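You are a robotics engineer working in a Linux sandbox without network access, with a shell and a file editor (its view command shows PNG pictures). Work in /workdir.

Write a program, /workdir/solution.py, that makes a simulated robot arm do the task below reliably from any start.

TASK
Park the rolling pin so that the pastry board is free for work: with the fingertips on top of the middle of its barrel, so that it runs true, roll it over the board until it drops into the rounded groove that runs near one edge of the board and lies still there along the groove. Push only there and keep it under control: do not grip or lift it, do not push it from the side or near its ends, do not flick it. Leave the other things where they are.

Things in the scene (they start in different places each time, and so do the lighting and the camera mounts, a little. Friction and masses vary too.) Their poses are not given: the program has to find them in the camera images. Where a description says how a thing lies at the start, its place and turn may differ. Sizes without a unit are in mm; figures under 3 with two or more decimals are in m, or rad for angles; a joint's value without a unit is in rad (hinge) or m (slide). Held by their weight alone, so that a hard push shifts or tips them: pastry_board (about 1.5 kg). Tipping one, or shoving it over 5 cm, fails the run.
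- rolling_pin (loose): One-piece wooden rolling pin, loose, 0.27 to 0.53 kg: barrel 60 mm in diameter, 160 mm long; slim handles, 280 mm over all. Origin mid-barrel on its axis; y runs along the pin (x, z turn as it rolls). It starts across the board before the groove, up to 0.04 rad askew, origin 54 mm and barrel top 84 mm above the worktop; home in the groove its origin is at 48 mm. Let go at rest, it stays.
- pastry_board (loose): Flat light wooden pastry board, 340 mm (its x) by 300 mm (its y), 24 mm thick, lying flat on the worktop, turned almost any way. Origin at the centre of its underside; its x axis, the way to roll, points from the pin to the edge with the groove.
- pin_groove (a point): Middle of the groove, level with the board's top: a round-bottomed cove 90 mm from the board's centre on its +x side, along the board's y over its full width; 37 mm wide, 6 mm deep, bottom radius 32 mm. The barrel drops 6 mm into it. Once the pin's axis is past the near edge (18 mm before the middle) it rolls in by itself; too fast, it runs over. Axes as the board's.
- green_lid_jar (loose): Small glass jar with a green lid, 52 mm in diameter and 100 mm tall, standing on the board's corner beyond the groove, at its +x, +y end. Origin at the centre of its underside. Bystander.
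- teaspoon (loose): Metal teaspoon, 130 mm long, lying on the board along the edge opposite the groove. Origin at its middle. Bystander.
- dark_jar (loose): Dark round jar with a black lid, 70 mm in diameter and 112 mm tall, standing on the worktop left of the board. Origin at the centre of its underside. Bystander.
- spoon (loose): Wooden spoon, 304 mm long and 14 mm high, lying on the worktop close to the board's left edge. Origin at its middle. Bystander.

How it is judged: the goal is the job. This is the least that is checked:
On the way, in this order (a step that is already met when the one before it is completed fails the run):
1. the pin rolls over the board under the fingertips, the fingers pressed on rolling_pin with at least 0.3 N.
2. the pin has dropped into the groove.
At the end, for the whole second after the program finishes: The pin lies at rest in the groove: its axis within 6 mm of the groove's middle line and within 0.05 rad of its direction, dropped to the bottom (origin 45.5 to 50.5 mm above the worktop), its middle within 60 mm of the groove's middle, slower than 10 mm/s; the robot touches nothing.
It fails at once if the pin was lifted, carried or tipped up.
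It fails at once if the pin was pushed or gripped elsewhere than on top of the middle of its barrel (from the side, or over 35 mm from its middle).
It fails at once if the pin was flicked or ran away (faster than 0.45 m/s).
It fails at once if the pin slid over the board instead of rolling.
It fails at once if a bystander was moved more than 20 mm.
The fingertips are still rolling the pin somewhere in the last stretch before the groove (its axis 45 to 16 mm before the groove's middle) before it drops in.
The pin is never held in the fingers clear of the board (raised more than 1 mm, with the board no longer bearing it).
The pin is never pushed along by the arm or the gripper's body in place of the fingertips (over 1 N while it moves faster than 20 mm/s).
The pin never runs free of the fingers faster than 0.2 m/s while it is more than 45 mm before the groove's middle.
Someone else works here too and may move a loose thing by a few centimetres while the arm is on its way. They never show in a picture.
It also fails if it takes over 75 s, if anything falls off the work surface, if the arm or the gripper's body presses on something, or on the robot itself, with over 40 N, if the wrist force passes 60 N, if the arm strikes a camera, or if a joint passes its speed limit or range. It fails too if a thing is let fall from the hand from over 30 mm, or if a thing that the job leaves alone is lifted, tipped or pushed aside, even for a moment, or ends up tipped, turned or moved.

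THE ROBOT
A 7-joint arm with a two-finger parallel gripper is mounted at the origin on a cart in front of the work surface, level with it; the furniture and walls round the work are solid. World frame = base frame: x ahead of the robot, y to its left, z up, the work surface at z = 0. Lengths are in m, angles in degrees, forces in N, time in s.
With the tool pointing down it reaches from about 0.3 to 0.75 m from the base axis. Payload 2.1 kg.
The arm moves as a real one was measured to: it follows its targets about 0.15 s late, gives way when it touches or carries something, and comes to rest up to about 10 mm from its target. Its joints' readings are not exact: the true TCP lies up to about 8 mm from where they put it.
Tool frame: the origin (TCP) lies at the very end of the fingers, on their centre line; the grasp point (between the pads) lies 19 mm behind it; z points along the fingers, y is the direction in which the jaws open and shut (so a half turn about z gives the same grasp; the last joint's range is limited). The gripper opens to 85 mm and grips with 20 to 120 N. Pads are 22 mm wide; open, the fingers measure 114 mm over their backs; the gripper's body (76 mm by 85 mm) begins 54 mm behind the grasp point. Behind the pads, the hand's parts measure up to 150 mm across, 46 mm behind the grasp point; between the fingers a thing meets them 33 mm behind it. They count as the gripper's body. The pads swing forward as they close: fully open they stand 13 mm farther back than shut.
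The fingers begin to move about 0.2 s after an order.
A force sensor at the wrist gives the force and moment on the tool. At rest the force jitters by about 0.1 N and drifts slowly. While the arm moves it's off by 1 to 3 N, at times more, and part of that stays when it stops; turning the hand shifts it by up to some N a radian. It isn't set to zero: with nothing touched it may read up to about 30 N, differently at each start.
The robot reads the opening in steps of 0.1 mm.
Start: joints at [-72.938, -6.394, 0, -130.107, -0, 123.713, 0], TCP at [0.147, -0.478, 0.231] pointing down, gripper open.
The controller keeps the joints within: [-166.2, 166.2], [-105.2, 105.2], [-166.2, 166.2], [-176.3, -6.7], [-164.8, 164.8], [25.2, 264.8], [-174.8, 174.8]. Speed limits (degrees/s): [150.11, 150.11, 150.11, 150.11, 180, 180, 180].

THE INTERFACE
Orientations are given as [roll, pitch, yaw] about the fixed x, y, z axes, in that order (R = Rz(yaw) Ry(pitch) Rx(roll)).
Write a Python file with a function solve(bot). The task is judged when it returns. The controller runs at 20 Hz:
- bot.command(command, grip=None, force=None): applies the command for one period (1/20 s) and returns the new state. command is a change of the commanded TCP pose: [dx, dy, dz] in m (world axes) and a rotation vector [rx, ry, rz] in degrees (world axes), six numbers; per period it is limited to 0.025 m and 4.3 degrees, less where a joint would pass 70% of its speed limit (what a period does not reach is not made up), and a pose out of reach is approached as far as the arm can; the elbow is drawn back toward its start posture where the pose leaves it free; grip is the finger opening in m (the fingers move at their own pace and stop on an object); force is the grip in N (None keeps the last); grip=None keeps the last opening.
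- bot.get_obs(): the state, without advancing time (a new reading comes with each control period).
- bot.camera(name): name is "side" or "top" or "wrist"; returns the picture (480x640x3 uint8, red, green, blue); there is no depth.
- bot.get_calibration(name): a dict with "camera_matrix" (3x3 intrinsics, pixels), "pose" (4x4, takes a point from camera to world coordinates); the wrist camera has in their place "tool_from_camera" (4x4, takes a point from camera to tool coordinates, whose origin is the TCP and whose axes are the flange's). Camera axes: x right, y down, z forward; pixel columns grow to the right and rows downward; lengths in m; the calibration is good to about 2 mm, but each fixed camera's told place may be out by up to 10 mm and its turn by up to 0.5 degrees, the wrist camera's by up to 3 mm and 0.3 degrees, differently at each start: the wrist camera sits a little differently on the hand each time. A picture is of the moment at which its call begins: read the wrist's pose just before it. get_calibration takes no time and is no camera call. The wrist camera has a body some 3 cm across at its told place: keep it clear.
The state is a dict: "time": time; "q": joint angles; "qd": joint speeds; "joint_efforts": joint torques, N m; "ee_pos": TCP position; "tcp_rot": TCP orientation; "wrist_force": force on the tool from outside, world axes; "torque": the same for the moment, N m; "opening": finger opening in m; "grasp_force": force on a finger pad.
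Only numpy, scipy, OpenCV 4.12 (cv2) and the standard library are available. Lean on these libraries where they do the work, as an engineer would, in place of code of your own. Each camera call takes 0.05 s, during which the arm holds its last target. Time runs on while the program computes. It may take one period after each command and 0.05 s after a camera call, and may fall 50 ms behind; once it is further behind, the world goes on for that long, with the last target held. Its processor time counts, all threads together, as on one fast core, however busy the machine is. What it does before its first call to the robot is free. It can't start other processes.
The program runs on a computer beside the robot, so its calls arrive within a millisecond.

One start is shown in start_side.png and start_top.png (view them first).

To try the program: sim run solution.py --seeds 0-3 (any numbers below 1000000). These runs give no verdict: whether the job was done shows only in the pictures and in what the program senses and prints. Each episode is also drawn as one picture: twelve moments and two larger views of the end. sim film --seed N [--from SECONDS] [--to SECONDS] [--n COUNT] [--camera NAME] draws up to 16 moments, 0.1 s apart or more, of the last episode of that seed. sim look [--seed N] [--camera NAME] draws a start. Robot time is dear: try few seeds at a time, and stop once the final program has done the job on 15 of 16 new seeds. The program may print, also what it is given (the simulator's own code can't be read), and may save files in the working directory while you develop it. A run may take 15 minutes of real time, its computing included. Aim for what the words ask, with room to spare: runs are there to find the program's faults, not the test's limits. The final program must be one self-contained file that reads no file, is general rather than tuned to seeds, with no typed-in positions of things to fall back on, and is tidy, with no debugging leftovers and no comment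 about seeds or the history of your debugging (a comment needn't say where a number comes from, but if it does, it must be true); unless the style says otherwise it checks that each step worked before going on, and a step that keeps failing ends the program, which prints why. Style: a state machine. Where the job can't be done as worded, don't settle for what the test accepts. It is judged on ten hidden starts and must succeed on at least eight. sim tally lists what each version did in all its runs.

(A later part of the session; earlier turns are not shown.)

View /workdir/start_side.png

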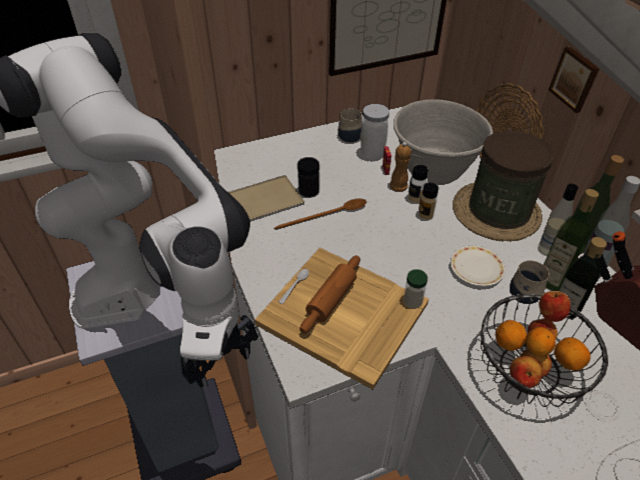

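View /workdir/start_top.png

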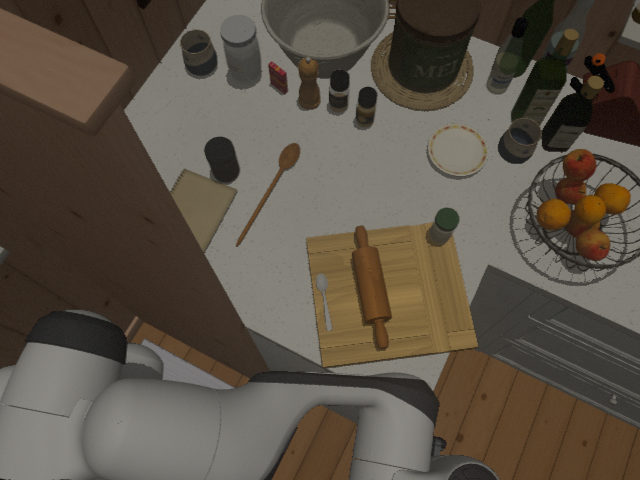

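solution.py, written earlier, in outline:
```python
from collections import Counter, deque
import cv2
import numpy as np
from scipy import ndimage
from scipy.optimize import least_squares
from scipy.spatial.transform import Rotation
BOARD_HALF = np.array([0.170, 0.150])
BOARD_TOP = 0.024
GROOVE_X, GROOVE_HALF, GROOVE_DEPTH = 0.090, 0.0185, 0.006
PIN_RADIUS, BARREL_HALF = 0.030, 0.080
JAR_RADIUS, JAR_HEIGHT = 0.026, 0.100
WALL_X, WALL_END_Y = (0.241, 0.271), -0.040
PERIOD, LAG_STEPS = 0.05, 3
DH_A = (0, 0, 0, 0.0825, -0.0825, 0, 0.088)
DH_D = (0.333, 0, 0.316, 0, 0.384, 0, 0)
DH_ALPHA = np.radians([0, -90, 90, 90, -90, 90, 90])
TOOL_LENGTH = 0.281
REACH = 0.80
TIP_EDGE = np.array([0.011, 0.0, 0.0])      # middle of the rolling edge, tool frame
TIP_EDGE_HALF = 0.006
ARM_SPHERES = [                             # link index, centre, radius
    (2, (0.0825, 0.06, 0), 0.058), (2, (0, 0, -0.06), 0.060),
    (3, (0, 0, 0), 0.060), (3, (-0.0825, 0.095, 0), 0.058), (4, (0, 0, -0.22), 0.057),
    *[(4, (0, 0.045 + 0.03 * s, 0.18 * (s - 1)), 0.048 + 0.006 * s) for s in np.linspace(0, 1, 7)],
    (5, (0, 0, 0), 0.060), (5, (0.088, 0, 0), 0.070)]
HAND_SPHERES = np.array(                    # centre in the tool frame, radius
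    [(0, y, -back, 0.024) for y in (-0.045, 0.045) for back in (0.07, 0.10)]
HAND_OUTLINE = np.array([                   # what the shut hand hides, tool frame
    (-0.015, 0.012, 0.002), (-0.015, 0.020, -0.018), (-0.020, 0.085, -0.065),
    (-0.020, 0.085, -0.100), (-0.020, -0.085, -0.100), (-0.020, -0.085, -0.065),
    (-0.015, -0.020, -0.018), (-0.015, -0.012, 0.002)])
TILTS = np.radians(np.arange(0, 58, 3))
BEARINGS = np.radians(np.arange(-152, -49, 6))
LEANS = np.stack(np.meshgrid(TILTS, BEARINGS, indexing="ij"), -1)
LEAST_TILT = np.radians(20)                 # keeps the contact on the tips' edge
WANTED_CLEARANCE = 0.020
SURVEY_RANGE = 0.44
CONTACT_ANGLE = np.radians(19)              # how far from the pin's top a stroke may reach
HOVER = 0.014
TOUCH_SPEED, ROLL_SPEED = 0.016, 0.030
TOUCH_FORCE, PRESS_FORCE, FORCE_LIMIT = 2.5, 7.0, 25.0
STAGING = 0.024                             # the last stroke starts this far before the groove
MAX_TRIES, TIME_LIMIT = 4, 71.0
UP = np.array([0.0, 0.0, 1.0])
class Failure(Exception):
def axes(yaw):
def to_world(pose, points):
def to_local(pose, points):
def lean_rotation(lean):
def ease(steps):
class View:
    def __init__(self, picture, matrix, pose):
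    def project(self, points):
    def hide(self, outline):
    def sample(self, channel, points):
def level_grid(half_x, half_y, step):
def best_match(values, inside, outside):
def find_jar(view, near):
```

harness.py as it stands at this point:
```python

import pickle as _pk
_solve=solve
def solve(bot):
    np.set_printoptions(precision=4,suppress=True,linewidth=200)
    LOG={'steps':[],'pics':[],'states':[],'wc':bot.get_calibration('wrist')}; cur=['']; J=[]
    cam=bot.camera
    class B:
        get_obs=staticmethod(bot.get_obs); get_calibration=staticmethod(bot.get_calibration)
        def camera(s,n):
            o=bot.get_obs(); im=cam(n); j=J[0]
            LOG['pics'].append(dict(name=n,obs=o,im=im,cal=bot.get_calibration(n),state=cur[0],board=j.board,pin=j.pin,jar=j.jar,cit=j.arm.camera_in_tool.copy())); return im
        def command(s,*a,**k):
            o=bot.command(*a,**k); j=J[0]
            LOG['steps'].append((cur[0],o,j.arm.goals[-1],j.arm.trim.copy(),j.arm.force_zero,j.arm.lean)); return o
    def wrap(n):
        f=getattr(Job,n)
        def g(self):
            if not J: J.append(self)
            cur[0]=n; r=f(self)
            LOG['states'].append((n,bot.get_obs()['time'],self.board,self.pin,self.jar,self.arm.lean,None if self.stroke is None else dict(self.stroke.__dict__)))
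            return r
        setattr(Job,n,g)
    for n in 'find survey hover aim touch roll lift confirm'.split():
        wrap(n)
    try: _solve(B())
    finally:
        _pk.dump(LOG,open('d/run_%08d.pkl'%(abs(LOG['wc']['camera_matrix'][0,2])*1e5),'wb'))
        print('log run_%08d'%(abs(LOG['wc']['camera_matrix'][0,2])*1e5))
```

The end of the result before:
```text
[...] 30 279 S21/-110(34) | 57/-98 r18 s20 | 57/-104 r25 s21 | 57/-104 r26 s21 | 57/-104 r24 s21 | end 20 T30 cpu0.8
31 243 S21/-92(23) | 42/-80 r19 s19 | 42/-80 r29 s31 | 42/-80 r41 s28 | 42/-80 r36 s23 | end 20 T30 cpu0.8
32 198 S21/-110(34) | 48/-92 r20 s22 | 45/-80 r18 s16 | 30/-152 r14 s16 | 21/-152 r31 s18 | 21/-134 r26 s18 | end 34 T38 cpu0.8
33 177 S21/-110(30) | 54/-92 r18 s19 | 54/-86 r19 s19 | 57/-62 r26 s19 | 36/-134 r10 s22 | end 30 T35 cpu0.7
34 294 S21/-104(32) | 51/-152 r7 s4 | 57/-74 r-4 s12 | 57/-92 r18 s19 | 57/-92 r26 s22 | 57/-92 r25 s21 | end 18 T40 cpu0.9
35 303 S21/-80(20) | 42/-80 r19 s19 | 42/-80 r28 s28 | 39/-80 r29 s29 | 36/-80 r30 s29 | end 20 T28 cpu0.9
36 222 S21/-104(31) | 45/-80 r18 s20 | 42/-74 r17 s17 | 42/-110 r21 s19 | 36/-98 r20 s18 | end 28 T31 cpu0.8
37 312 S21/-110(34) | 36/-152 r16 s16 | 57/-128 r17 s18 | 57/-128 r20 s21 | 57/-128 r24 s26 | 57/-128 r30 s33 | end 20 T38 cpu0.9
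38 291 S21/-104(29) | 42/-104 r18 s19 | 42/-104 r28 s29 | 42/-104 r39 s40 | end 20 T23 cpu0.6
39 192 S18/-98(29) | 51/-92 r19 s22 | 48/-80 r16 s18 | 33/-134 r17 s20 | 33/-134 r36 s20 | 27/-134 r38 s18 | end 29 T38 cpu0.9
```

```bash
cd /workdir; cat > go.sh <<'E'
cat solution.py harness.py > dev.py; sim run dev.py --seeds $1
E
cat > show.py <<'E'
import sys,pickle
from solution import *
np.set_printoptions(precision=1,suppress=True,linewidth=200)
L=pickle.load(open('d/%s.pkl'%sys.argv[1],'rb'))
S=L['states']
for i,(n,t,b,p,j,lean,st) in enumerate(S):
    if n in('survey','aim','roll','confirm','find'):
        print('%-7s %.1f'%(n,t),'board',None if b is None else np.r_[b[:3]*1e3,np.degrees(b[3])],'pin',None if p is None else np.r_[to_local(b,p[:3])*1e3-[90,0,0],np.degrees(p[3]-b[3])],'lean',np.degrees(lean), '' if n!='aim' or not st else 'len %.1f most %.1f'%(st['length']*1e3,st['most']*1e3))
ims=[]
for P in L['pics']:
    if P['name']!='wrist':continue
    o=P['obs'];T=np.eye(4);R=Rotation.from_euler('xyz',o['tcp_rot'],degrees=True);T[:3,:3]=R.as_matrix();T[:3,3]=o['ee_pos']
    v=View(P['im'],P['cal']['camera_matrix'],T@P['cit']);im=P['im'].copy()
    n,t,b,p,j,*_=[s for s in S if s[1]>o['time']][0] if S[-1][1]>o['time'] else S[-1]
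    for pose,f,c in((b,board_outline,(0,0,255)),(p,pin_outline,(0,255,0))):
        if pose is None: continue
        for uv in v.project(to_world(pose,f(to_local(pose,v.pose[:3,3]))[0])): cv2.circle(im,tuple(int(round(x)) for x in uv),1,c,-1)
    cv2.polylines(im,[v.project(T[:3,3]+R.apply(HAND_OUTLINE)).astype(np.int32)],1,(255,0,0));cv2.circle(im,tuple(v.project(j).astype(int).tolist()),4,(255,0,255),-1)
    cv2.putText(im,'%s %.1f'%(n,t),(5,470),0,.7,(255,255,0),2);ims.append(im)
ims=ims[:8]+ims[-1:] if len(ims)>9 else ims
while len(ims)%3: ims.append(ims[0]*0)
cv2.imwrite('m.png',np.vstack([np.hstack(ims[i:i+3]) for i in range(0,len(ims),3)])[...,::-1])
E
cat > trace.py <<'E'
import sys,pickle
from solution import *
np.set_printoptions(precision=1,suppress=True,linewidth=200,floatmode='fixed')
L=pickle.load(open('d/%s.pkl'%sys.argv[1],'rb'));t0,t1=map(float,sys.argv[2:4])
for k,(n,o,g,tr,fz,lean) in enumerate(L['steps']):
    if t0<=o['time']<=t1 and k%int(sys.argv[4])==0:
        p=[s for s in L['states'] if s[0]=='aim' and s[1]<=o['time']][-1][3];A=axes(p[3])
        tips=o['ee_pos']+Rotation.from_euler('xyz',o['tcp_rot'],degrees=True).apply(TIP_EDGE)
        print('%-6s %.2f'%(n,o['time']),'goal',to_local(p,g)*1e3,'tips',to_local(p,tips)*1e3,'trim',A@tr*1e3,'F',A@(o['wrist_force']-fz),'wall %.0f'%(1e3*wall_clearance(np.radians([o['q']]))[0]))
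E
sh go.sh 7
```

```text
seed 7: ran (37.03 s, 0.78 s of it while the program computed)
  peaks (forces smoothed over 0.04 s; joint_speed as a share of its limit): {'wrist_N': 12.67, 'joint_speed': 0.27}
  printed:
    pin parked, -1.3 mm and -0.004 rad off the groove's middle line
    log run_31638972
seed 7 drawn, picture: /workdir/pics/film_7_7.png
1 run
```

```bash
cd /workdir; sed -i "s/abs(LOG\['wc'\]\['camera_matrix'\]\[0,2\])\*1e5/abs(bot.get_calibration('top')['pose'][0,3])*1e6/g" harness.py; python show.py run_31638972; python trace.py run_31638972 7 18 2
```

View /workdir/m.png

View /workdir/pics/film_7_7.png

```text
find    0.4 board [ 484. -248.   24.  171.] pin None lean [  0.  -72.9] 
survey  3.7 board [ 481.8 -260.2   22.6  168.5] pin [-140.9   12.3   25.6    1.6] lean [ 21. -98.] 
aim     5.9 board [ 482.4 -255.9   24.   168.8] pin [-139.5   13.1   29.5    0.9] lean [ 39. -98.] len 27.7 most 15.9
roll    9.7 board [ 482.4 -255.9   24.   168.8] pin [-111.9   13.5   29.5    0.9] lean [ 39. -98.] 
aim     11.4 board [ 481.3 -256.1   24.2  168.7] pin [-112.2   13.1   28.4    1.3] lean [ 42. -98.] len 27.8 most 15.9
roll    15.2 board [ 481.3 -256.1   24.2  168.7] pin [-84.4  13.7  28.4   1.3] lean [ 42. -98.] 
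aim     17.0 board [ 480.8 -256.3   24.1  168.7] pin [-84.3  14.1  28.6   1.2] lean [ 42. -98.] len 27.7 most 15.9
roll    20.6 board [ 480.8 -256.3   24.1  168.7] pin [-56.6  14.7  28.6   1.2] lean [ 42. -98.] 
aim     22.7 board [ 481.6 -255.9   24.2  168.7] pin [-55.3  15.5  28.7   1.2] lean [  36. -110.] len 26.6 most 15.9
roll    26.3 board [ 481.6 -255.9   24.2  168.7] pin [-28.7  16.1  28.7   1.2] lean [  36. -110.] 
aim     28.6 board [ 482.8 -255.7   24.   168.8] pin [-27.7  17.   29.4   1.5] lean [  27. -110.] len 25.7 most 15.9
roll    32.0 board [ 482.8 -255.7   24.   168.8] pin [-2.  17.7 29.4  1.5] lean [  27. -110.] 
survey  35.3 board [ 481.3 -259.9   22.6  168.4] pin [ 1.3 16.6 21.2 -0.2] lean [ 21. -98.] 
confirm 35.7 board [ 481.3 -259.9   22.6  168.4] pin [ 1.3 16.6 21.2 -0.2] lean [ 21. -98.] 
touch  7.03 goal [-13.7   0.0  32.2] tips [-13.8  -0.6  34.6] trim [-4.7 -2.0 -0.5] F [ 0.3 -0.2  0.1] wall 47
touch  7.13 goal [-13.7   0.0  30.6] tips [-13.3  -0.8  33.4] trim [-4.8 -1.8 -0.7] F [ 0.0 -0.1  0.0] wall 47
touch  7.23 goal [-13.7   0.0  29.0] tips [-13.0  -1.0  32.2] trim [-4.9 -1.6 -1.1] F [ 0.2 -0.2  0.3] wall 47
touch  7.33 goal [-13.7   0.0  27.4] tips [-12.8  -1.0  30.9] trim [-5.2 -1.3 -1.6] F [-0.6  0.1  3.2] wall 47
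roll   7.43 goal [-12.8   0.0  26.7] tips [-12.9  -0.9  30.8] trim [-5.4 -1.0 -1.6] F [-0.4 -0.3  3.7] wall 47
roll   7.53 goal [-12.7   0.0  26.0] tips [-12.8  -0.9  30.8] trim [-5.6 -0.7 -1.6] F [-0.3 -0.3  3.7] wall 47
roll   7.63 goal [-12.0   0.0  25.4] tips [-12.9  -0.9  30.7] trim [-5.6 -0.5 -1.6] F [-0.5 -0.3  4.3] wall 47
roll   7.73 goal [-10.7  -0.0  25.0] tips [-12.8  -0.9  30.6] trim [-5.5 -0.2 -1.6] F [-0.7 -0.8  4.7] wall 47
roll   7.83 goal [-8.8 -0.0 24.8] tips [-12.6  -0.8  30.6] trim [-5.2  0.1 -1.6] F [-0.8 -1.1  5.8] wall 47
roll   7.93 goal [-6.2 -0.0 24.8] tips [-12.3  -0.7  30.4] trim [-4.5  0.3 -1.6] F [-0.9 -1.4  7.4] wall 47
roll   8.03 goal [-3.2  0.0 25.2] tips [-12.0  -0.7  30.3] trim [-3.3  0.5 -1.6] F [-1.1 -1.5  9.3] wall 48
roll   8.13 goal [ 0.4 -0.0 25.8] tips [-11.0  -0.6  30.3] trim [-1.4  0.7 -1.6] F [-1.3 -2.1 10.5] wall 49
roll   8.23 goal [ 4.2 -0.0 26.4] tips [-7.9 -0.5 30.5] trim [ 1.1  0.9 -1.6] F [-1.9 -2.2  9.9] wall 49
roll   8.33 goal [ 8.3 -0.0 27.0] tips [-2.0 -0.5 30.9] trim [ 3.4  1.0 -1.6] F [-1.0 -2.4  8.7] wall 49
roll   8.43 goal [12.6  0.0 27.2] tips [ 5.7 -0.4 31.1] trim [ 5.0  1.2 -1.6] F [ 0.0 -1.8  7.6] wall 49
roll   8.53 goal [17.0  0.0 27.3] tips [13.5 -0.2 31.2] trim [ 5.6  1.3 -1.6] F [ 0.3 -1.7  7.3] wall 50
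roll   8.63 goal [21.3 -0.0 27.4] tips [20.1 -0.0 31.1] trim [ 5.1  1.3 -1.6] F [-0.3 -1.4  7.1] wall 50
roll   8.73 goal [25.4  0.0 27.4] tips [24.9  0.0 31.0] trim [ 4.1  1.3 -1.6] F [ 0.2 -0.7  6.6] wall 49
roll   8.83 goal [29.3  0.0 27.2] tips [28.7  0.1 30.7] trim [ 3.0  1.3 -1.6] F [ 0.2 -0.9  6.5] wall 49
roll   8.93 goal [32.8 -0.0 26.9] tips [31.9  0.1 30.4] trim [ 2.1  1.3 -1.6] F [ 0.4 -0.6  6.5] wall 49
roll   9.03 goal [35.8 -0.0 26.6] tips [34.8  0.2 30.1] trim [ 1.3  1.2 -1.6] F [ 0.6 -0.7  6.6] wall 49
roll   9.13 goal [38.3  0.0 26.2] tips [37.5  0.2 29.8] trim [ 0.8  1.2 -1.6] F [ 0.4 -0.4  6.3] wall 49
roll   9.23 goal [40.3  0.0 25.9] tips [39.9  0.2 29.4] trim [ 0.3  1.1 -1.6] F [ 0.8 -0.5  6.2] wall 49
roll   9.33 goal [41.6  0.0 25.6] tips [41.9  0.3 29.1] trim [-0.2  1.0 -1.6] F [0.9 0.0 6.5] wall 49
roll   9.43 goal [42.3 -0.0 25.4] tips [43.2  0.2 28.9] trim [-0.7  1.0 -1.6] F [1.4 0.1 6.6] wall 49
roll   9.53 goal [42.3 -0.0 25.3] tips [43.9  0.2 28.8] trim [-1.2  0.9 -1.6] F [ 1.2 -0.1  6.8] wall 49
roll   9.63 goal [42.3 -0.0 25.3] tips [44.0  0.3 28.8] trim [-1.7  0.8 -1.6] F [ 1.2 -0.1  6.8] wall 49
lift   9.73 goal [42.3 -0.0 25.6] tips [44.0  0.2 28.8] trim [-2.1  0.7 -1.6] F [ 1.2 -0.1  6.7] wall 49
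lift   9.83 goal [42.3 -0.0 28.0] tips [43.9  0.2 28.8] trim [-2.4  0.7 -1.6] F [ 1.2 -0.0  6.5] wall 49
lift   9.93 goal [42.3 -0.0 32.2] tips [43.7  0.3 29.1] trim [-2.7  0.6 -1.6] F [ 0.6 -0.3  4.1] wall 49
lift   10.03 goal [42.3 -0.0 37.1] tips [43.5  0.5 29.6] trim [-3.0  0.6 -1.6] F [ 0.3 -1.2  0.9] wall 48
lift   10.13 goal [42.3 -0.0 41.3] tips [42.7  1.2 30.7] trim [-3.1  0.5 -1.6] F [-0.2 -0.2 -0.8] wall 48
lift   10.23 goal [42.3 -0.0 43.7] tips [41.7  2.1 33.4] trim [-3.2  0.2 -1.6] F [ 0.0 -0.7 -0.6] wall 48
lift   10.33 goal [42.3 -0.0 44.0] tips [40.5  3.2 37.0] trim [-2.9 -0.4 -0.5] F [ 0.1 -0.0 -0.4] wall 47
lift   10.43 goal [42.3 -0.0 44.0] tips [39.6  3.9 39.5] trim [-2.3 -1.5  1.3] F [-0.2 -0.1  0.1] wall 46
hover  10.59 goal [42.3 -0.0 44.0] tips [40.0  2.7 41.1] trim [-1.6 -2.4  2.4] F [-0.1 -0.3  0.0] wall 46
hover  10.69 goal [41.7 -0.0 44.0] tips [40.6  1.9 41.6] trim [-1.2 -2.9  2.9] F [ 0.2 -0.4 -0.0] wall 45
hover  10.79 goal [40.5  0.0 44.0] tips [40.3  1.3 41.9] trim [-0.8 -3.3  3.4] F [ 0.2 -0.1 -0.1] wall 45
hover  10.89 goal [32.6 -0.0 44.0] tips [39.4  0.6 42.5] trim [-0.6 -3.5  3.8] F [ 0.1 -0.3 -0.2] wall 45
hover  10.99 goal [23.1  0.0 44.0] tips [38.0  0.1 43.6] trim [-0.6 -3.6  4.0] F [ 0.0 -0.7 -0.5] wall 46
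hover  11.09 goal [16.3 -0.0 44.0] tips [32.5  0.5 45.7] trim [-2.0 -3.6  4.0] F [ 0.4 -0.2 -0.7] wall 46
hover  11.19 goal [13.9 -0.0 44.0] tips [24.1  0.6 47.3] trim [-3.8 -3.7  3.6] F [ 0.6 -0.4  0.4] wall 47
hover  11.29 goal [13.9 -0.0 44.0] tips [16.7 -0.3 47.0] trim [-5.8 -3.8  2.6] F [0.0 0.1 0.2] wall 47
hover  11.39 goal [13.9 -0.0 44.0] tips [12.5 -1.0 44.9] trim [-6.3 -3.7  1.8] F [-0.1 -0.5 -0.3] wall 47
touch  11.54 goal [-14.3  -0.0  43.7] tips [-17.9  -0.9  43.1] trim [-5.6 -3.4  1.9] F [0.2 0.4 0.0] wall 49
touch  11.64 goal [-14.1  -0.0  40.9] tips [-18.1  -0.8  42.6] trim [-4.5 -3.1  2.4] F [-0.1  0.3  0.5] wall 49
touch  11.74 goal [-13.9  -0.0  38.1] tips [-18.0  -1.0  42.2] trim [-3.4 -2.9  2.5] F [0.2 0.6 0.5] wall 49
touch  11.84 goal [-13.8   0.0  37.0] tips [-17.4  -1.3  40.7] trim [-2.2 -2.6  2.0] F [0.1 0.4 0.3] wall 50
touch  11.94 goal [-13.8   0.0  37.0] tips [-16.6  -1.7  38.5] trim [-1.2 -2.2  1.3] F [-0.1  0.1  0.2] wall 50
touch  12.04 goal [-13.8   0.0  37.0] tips [-15.7  -1.3  36.8] trim [-0.5 -1.7  0.9] F [ 0.1  0.1 -0.2] wall 51
touch  12.14 goal [-13.8   0.0  37.0] tips [-15.2  -0.6  36.2] trim [ 0.1 -1.3  1.1] F [0.2 0.2 0.1] wall 51
touch  12.24 goal [-13.8   0.0  37.0] tips [-15.0   0.1  36.2] trim [ 0.5 -1.2  1.3] F [0.0 0.2 0.2] wall 51
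touch  12.34 goal [-13.8   0.0  35.4] tips [-14.9   0.5  36.2] trim [ 0.9 -1.3  1.5] F [0.0 0.1 0.0] wall 52
touch  12.44 goal [-13.8   0.0  33.8] tips [-14.7   0.5  36.1] trim [ 1.2 -1.5  1.6] F [ 0.1  0.3 -0.0] wall 52
touch  12.54 goal [-13.8   0.0  32.2] tips [-14.0   0.0  35.5] trim [ 1.4 -1.6  1.3] F [ 0.1  0.3 -0.1] wall 52
touch  12.64 goal [-13.8   0.0  30.6] tips [-13.1  -0.6  34.3] trim [ 1.4 -1.5  0.8] F [-0.1 -0.2 -0.1] wall 52
touch  12.74 goal [-13.8   0.0  29.0] tips [-12.4  -1.2  32.6] trim [ 1.2 -1.3  0.1] F [-0.2  0.1  0.1] wall 52
roll   12.84 goal [-12.0   0.0  27.7] tips [-11.8  -1.3  31.3] trim [ 0.7 -0.9 -0.2] F [-0.1 -0.1  4.9] wall 53
roll   12.94 goal [-12.0   0.0  27.3] tips [-11.8  -1.2  31.4] trim [ 0.1 -0.6 -0.2] F [-0.4 -0.5  4.9] wall 53
roll   13.04 goal [-11.7  -0.0  26.9] tips [-11.8  -1.1  31.3] trim [ 0.0 -0.2 -0.2] F [-0.4 -0.5  4.9] wall 53
roll   13.14 goal [-10.7  -0.0  26.6] tips [-11.8  -1.1  31.4] trim [-0.0  0.1 -0.2] F [-0.4 -0.9  4.8] wall 53
roll   13.24 goal [-9.1 -0.0 26.3] tips [-11.7  -1.0  31.3] trim [ 0.0  0.4 -0.2] F [-0.5 -1.5  5.0] wall 53
roll   13.34 goal [-7.0 -0.0 26.1] tips [-11.5  -0.9  31.2] trim [ 0.4  0.7 -0.2] F [-0.8 -1.9  6.7] wall 53
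roll   13.44 goal [-4.3  0.0 26.3] tips [-10.7  -0.8  31.1] trim [ 1.2  1.0 -0.2] F [-1.0 -2.3  8.3] wall 53
roll   13.54 goal [-1.1 -0.0 26.7] tips [-9.1 -0.7 31.1] trim [ 2.5  1.2 -0.2] F [-1.0 -2.4  9.2] wall 54
roll   13.64 goal [ 2.5  0.0 27.2] tips [-6.5 -0.7 31.2] trim [ 4.0  1.4 -0.2] F [-0.8 -2.6  9.9] wall 55
roll   13.74 goal [ 6.3 -0.0 27.7] tips [-2.2 -0.7 31.3] trim [ 5.6  1.6 -0.2] F [-0.8 -2.8  9.4] wall 55
roll   13.84 goal [10.4 -0.0 28.3] tips [ 3.5 -0.6 31.5] trim [ 6.8  1.8 -0.2] F [-0.1 -2.9  8.4] wall 55
roll   13.94 goal [14.7 -0.0 28.4] tips [ 9.9 -0.5 31.6] trim [ 7.5  2.0 -0.2] F [ 0.0 -2.7  7.3] wall 56
roll   14.04 goal [18.9 -0.0 28.4] tips [16.1 -0.4 31.6] trim [ 7.5  2.2 -0.2] F [ 0.3 -1.5  6.3] wall 56
roll   14.14 goal [23.1  0.0 28.3] tips [21.6 -0.4 31.5] trim [ 7.0  2.3 -0.2] F [ 0.4 -1.7  6.3] wall 57
roll   14.24 goal [27.1  0.0 28.1] tips [26.3 -0.3 31.3] trim [ 6.1  2.4 -0.2] F [ 0.6 -1.1  5.6] wall 57
roll   14.34 goal [30.8  0.0 27.6] tips [30.4 -0.3 31.1] trim [ 5.2  2.5 -0.2] F [ 0.4 -0.7  4.9] wall 57
roll   14.44 goal [34.2  0.0 27.0] tips [33.9 -0.2 30.7] trim [ 4.2  2.6 -0.2] F [ 0.6 -0.7  4.6] wall 57
roll   14.54 goal [37.1  0.0 26.2] tips [37.1 -0.2 30.3] trim [ 3.3  2.6 -0.2] F [ 0.6 -0.5  4.7] wall 58
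roll   14.64 goal [39.5 -0.0 25.5] tips [39.8 -0.1 29.9] trim [ 2.4  2.7 -0.2] F [ 0.9 -0.4  4.6] wall 58
roll   14.74 goal [41.4 -0.0 24.8] tips [41.9 -0.1 29.5] trim [ 1.7  2.7 -0.2] F [ 1.1 -0.1  5.4] wall 58
roll   14.84 goal [42.6  0.0 24.3] tips [43.5 -0.1 29.3] trim [ 1.0  2.7 -0.2] F [ 0.8 -0.1  5.7] wall 58
roll   14.94 goal [43.3  0.0 24.0] tips [44.6 -0.1 29.0] trim [ 0.3  2.8 -0.2] F [1.0 0.1 6.3] wall 58
roll   15.04 goal [43.3 -0.0 23.8] tips [45.0 -0.1 28.9] trim [-0.2  2.8 -0.2] F [1.2 0.1 6.1] wall 58
roll   15.14 goal [43.3 -0.0 23.6] tips [45.0 -0.1 28.9] trim [-0.8  2.8 -0.2] F [ 1.2 -0.1  6.0] wall 58
lift   15.24 goal [43.3 -0.0 23.9] tips [45.0 -0.0 28.9] trim [-1.2  2.8 -0.2] F [ 1.2 -0.1  6.1] wall 58
lift   15.34 goal [43.3 -0.0 26.5] tips [45.0 -0.0 28.9] trim [-1.5  2.8 -0.2] F [ 1.1 -0.2  6.0] wall 58
lift   15.44 goal [43.3 -0.0 31.1] tips [44.9  0.1 29.2] trim [-1.8  2.8 -0.2] F [ 0.7 -1.1  3.5] wall 58
lift   15.54 goal [43.3 -0.0 36.4] tips [44.5  0.4 29.9] trim [-2.1  2.8 -0.2] F [ 0.6 -0.6  0.3] wall 57
lift   15.64 goal [43.3 -0.0 41.0] tips [43.5  1.6 31.3] trim [-2.3  2.7 -0.2] F [ 0.2  0.5 -0.4] wall 57
lift   15.74 goal [43.3 -0.0 43.7] tips [42.2  2.9 34.8] trim [-2.3  2.3 -0.2] F [-0.4  0.2 -0.7] wall 56
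lift   15.84 goal [43.3 -0.0 44.0] tips [40.9  4.4 38.7] trim [-1.9  1.4  0.7] F [ 0.0 -0.2  0.3] wall 55
lift   15.94 goal [43.3 -0.0 44.0] tips [40.2  5.2 41.3] trim [-1.1  0.0  2.0] F [0.2 0.2 0.2] wall 55
lift   16.04 goal [43.3 -0.0 44.0] tips [41.0  4.7 42.0] trim [-0.2 -1.5  2.7] F [0.1 0.2 0.3] wall 54
hover  16.19 goal [41.4 -0.0 44.0] tips [43.0  2.8 42.0] trim [ 0.1 -2.3  3.1] F [ 0.1 -0.1 -0.4] wall 54
hover  16.29 goal [36.0 -0.0 44.0] tips [43.1  1.9 42.4] trim [ 0.1 -2.8  3.5] F [ 0.1  0.5 -0.3] wall 53
hover  16.39 goal [28.7 -0.0 44.0] tips [41.8  0.2 43.2] trim [-0.4 -3.2  3.8] F [ 0.4  0.4 -0.3] wall 53
hover  16.49 goal [21.3  0.0 44.0] tips [38.0 -1.7 45.1] trim [-1.8 -3.1  3.9] F [0.1 0.3 0.1] wall 51
hover  16.59 goal [15.9  0.0 44.0] tips [31.6 -2.7 48.6] trim [-3.7 -2.7  3.5] F [0.3 0.4 0.1] wall 49
hover  16.69 goal [14.0  0.0 44.0] tips [23.8 -3.1 51.2] trim [-5.7 -2.1  2.4] F [-0.5 -0.6  0.8] wall 48
hover  16.79 goal [14.0  0.0 44.0] tips [17.6 -3.2 50.8] trim [-7.8 -1.2  0.2] F [-0.5  0.0  0.4] wall 48
hover  16.89 goal [14.0  0.0 44.0] tips [14.2 -2.5 47.8] trim [-8.6 -0.3 -1.6] F [-0.2  0.3  0.1] wall 49
touch  17.04 goal [-14.4  -0.6  43.7] tips [-16.5  -2.1  42.7] trim [-8.5  0.4 -2.5] F [-0.3 -0.1 -0.4] wall 51
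touch  17.14 goal [-14.2  -0.5  41.8] tips [-17.5  -1.6  41.3] trim [-7.8  0.8 -2.0] F [-0.5 -0.2 -0.2] wall 51
touch  17.24 goal [-14.0  -0.2  39.1] tips [-17.7  -1.4  40.9] trim [-6.8  1.0 -1.3] F [-0.3 -0.4 -0.0] wall 52
touch  17.34 goal [-13.8  -0.0  37.2] tips [-17.5  -1.2  40.5] trim [-5.7  1.3 -1.2] F [-0.6 -0.3  0.2] wall 52
touch  17.44 goal [-13.8  -0.0  37.0] tips [-16.7  -0.7  39.1] trim [-4.7  1.6 -1.7] F [-0.4 -0.1 -0.1] wall 52
touch  17.54 goal [-13.8  -0.0  37.0] tips [-15.7  -0.2  37.5] trim [-3.9  1.8 -2.2] F [-0.4 -0.4 -0.3] wall 53
touch  17.64 goal [-13.8  -0.0  37.0] tips [-15.2   0.1  36.5] trim [-3.4  1.8 -2.2] F [-0.6 -0.3 -0.2] wall 53
touch  17.74 goal [-13.8  -0.0  36.2] tips [-15.1   0.3  36.3] trim [-3.0  1.8 -2.1] F [-0.1 -0.0  0.1] wall 53
touch  17.84 goal [-13.8  -0.0  34.6] tips [-15.0   0.3  36.3] trim [-2.6  1.7 -1.9] F [-0.1 -0.1  0.1] wall 53
touch  17.94 goal [-13.8  -0.0  33.0] tips [-14.8   0.3  35.9] trim [-2.2  1.6 -2.0] F [-0.2 -0.3  0.3] wall 53
```

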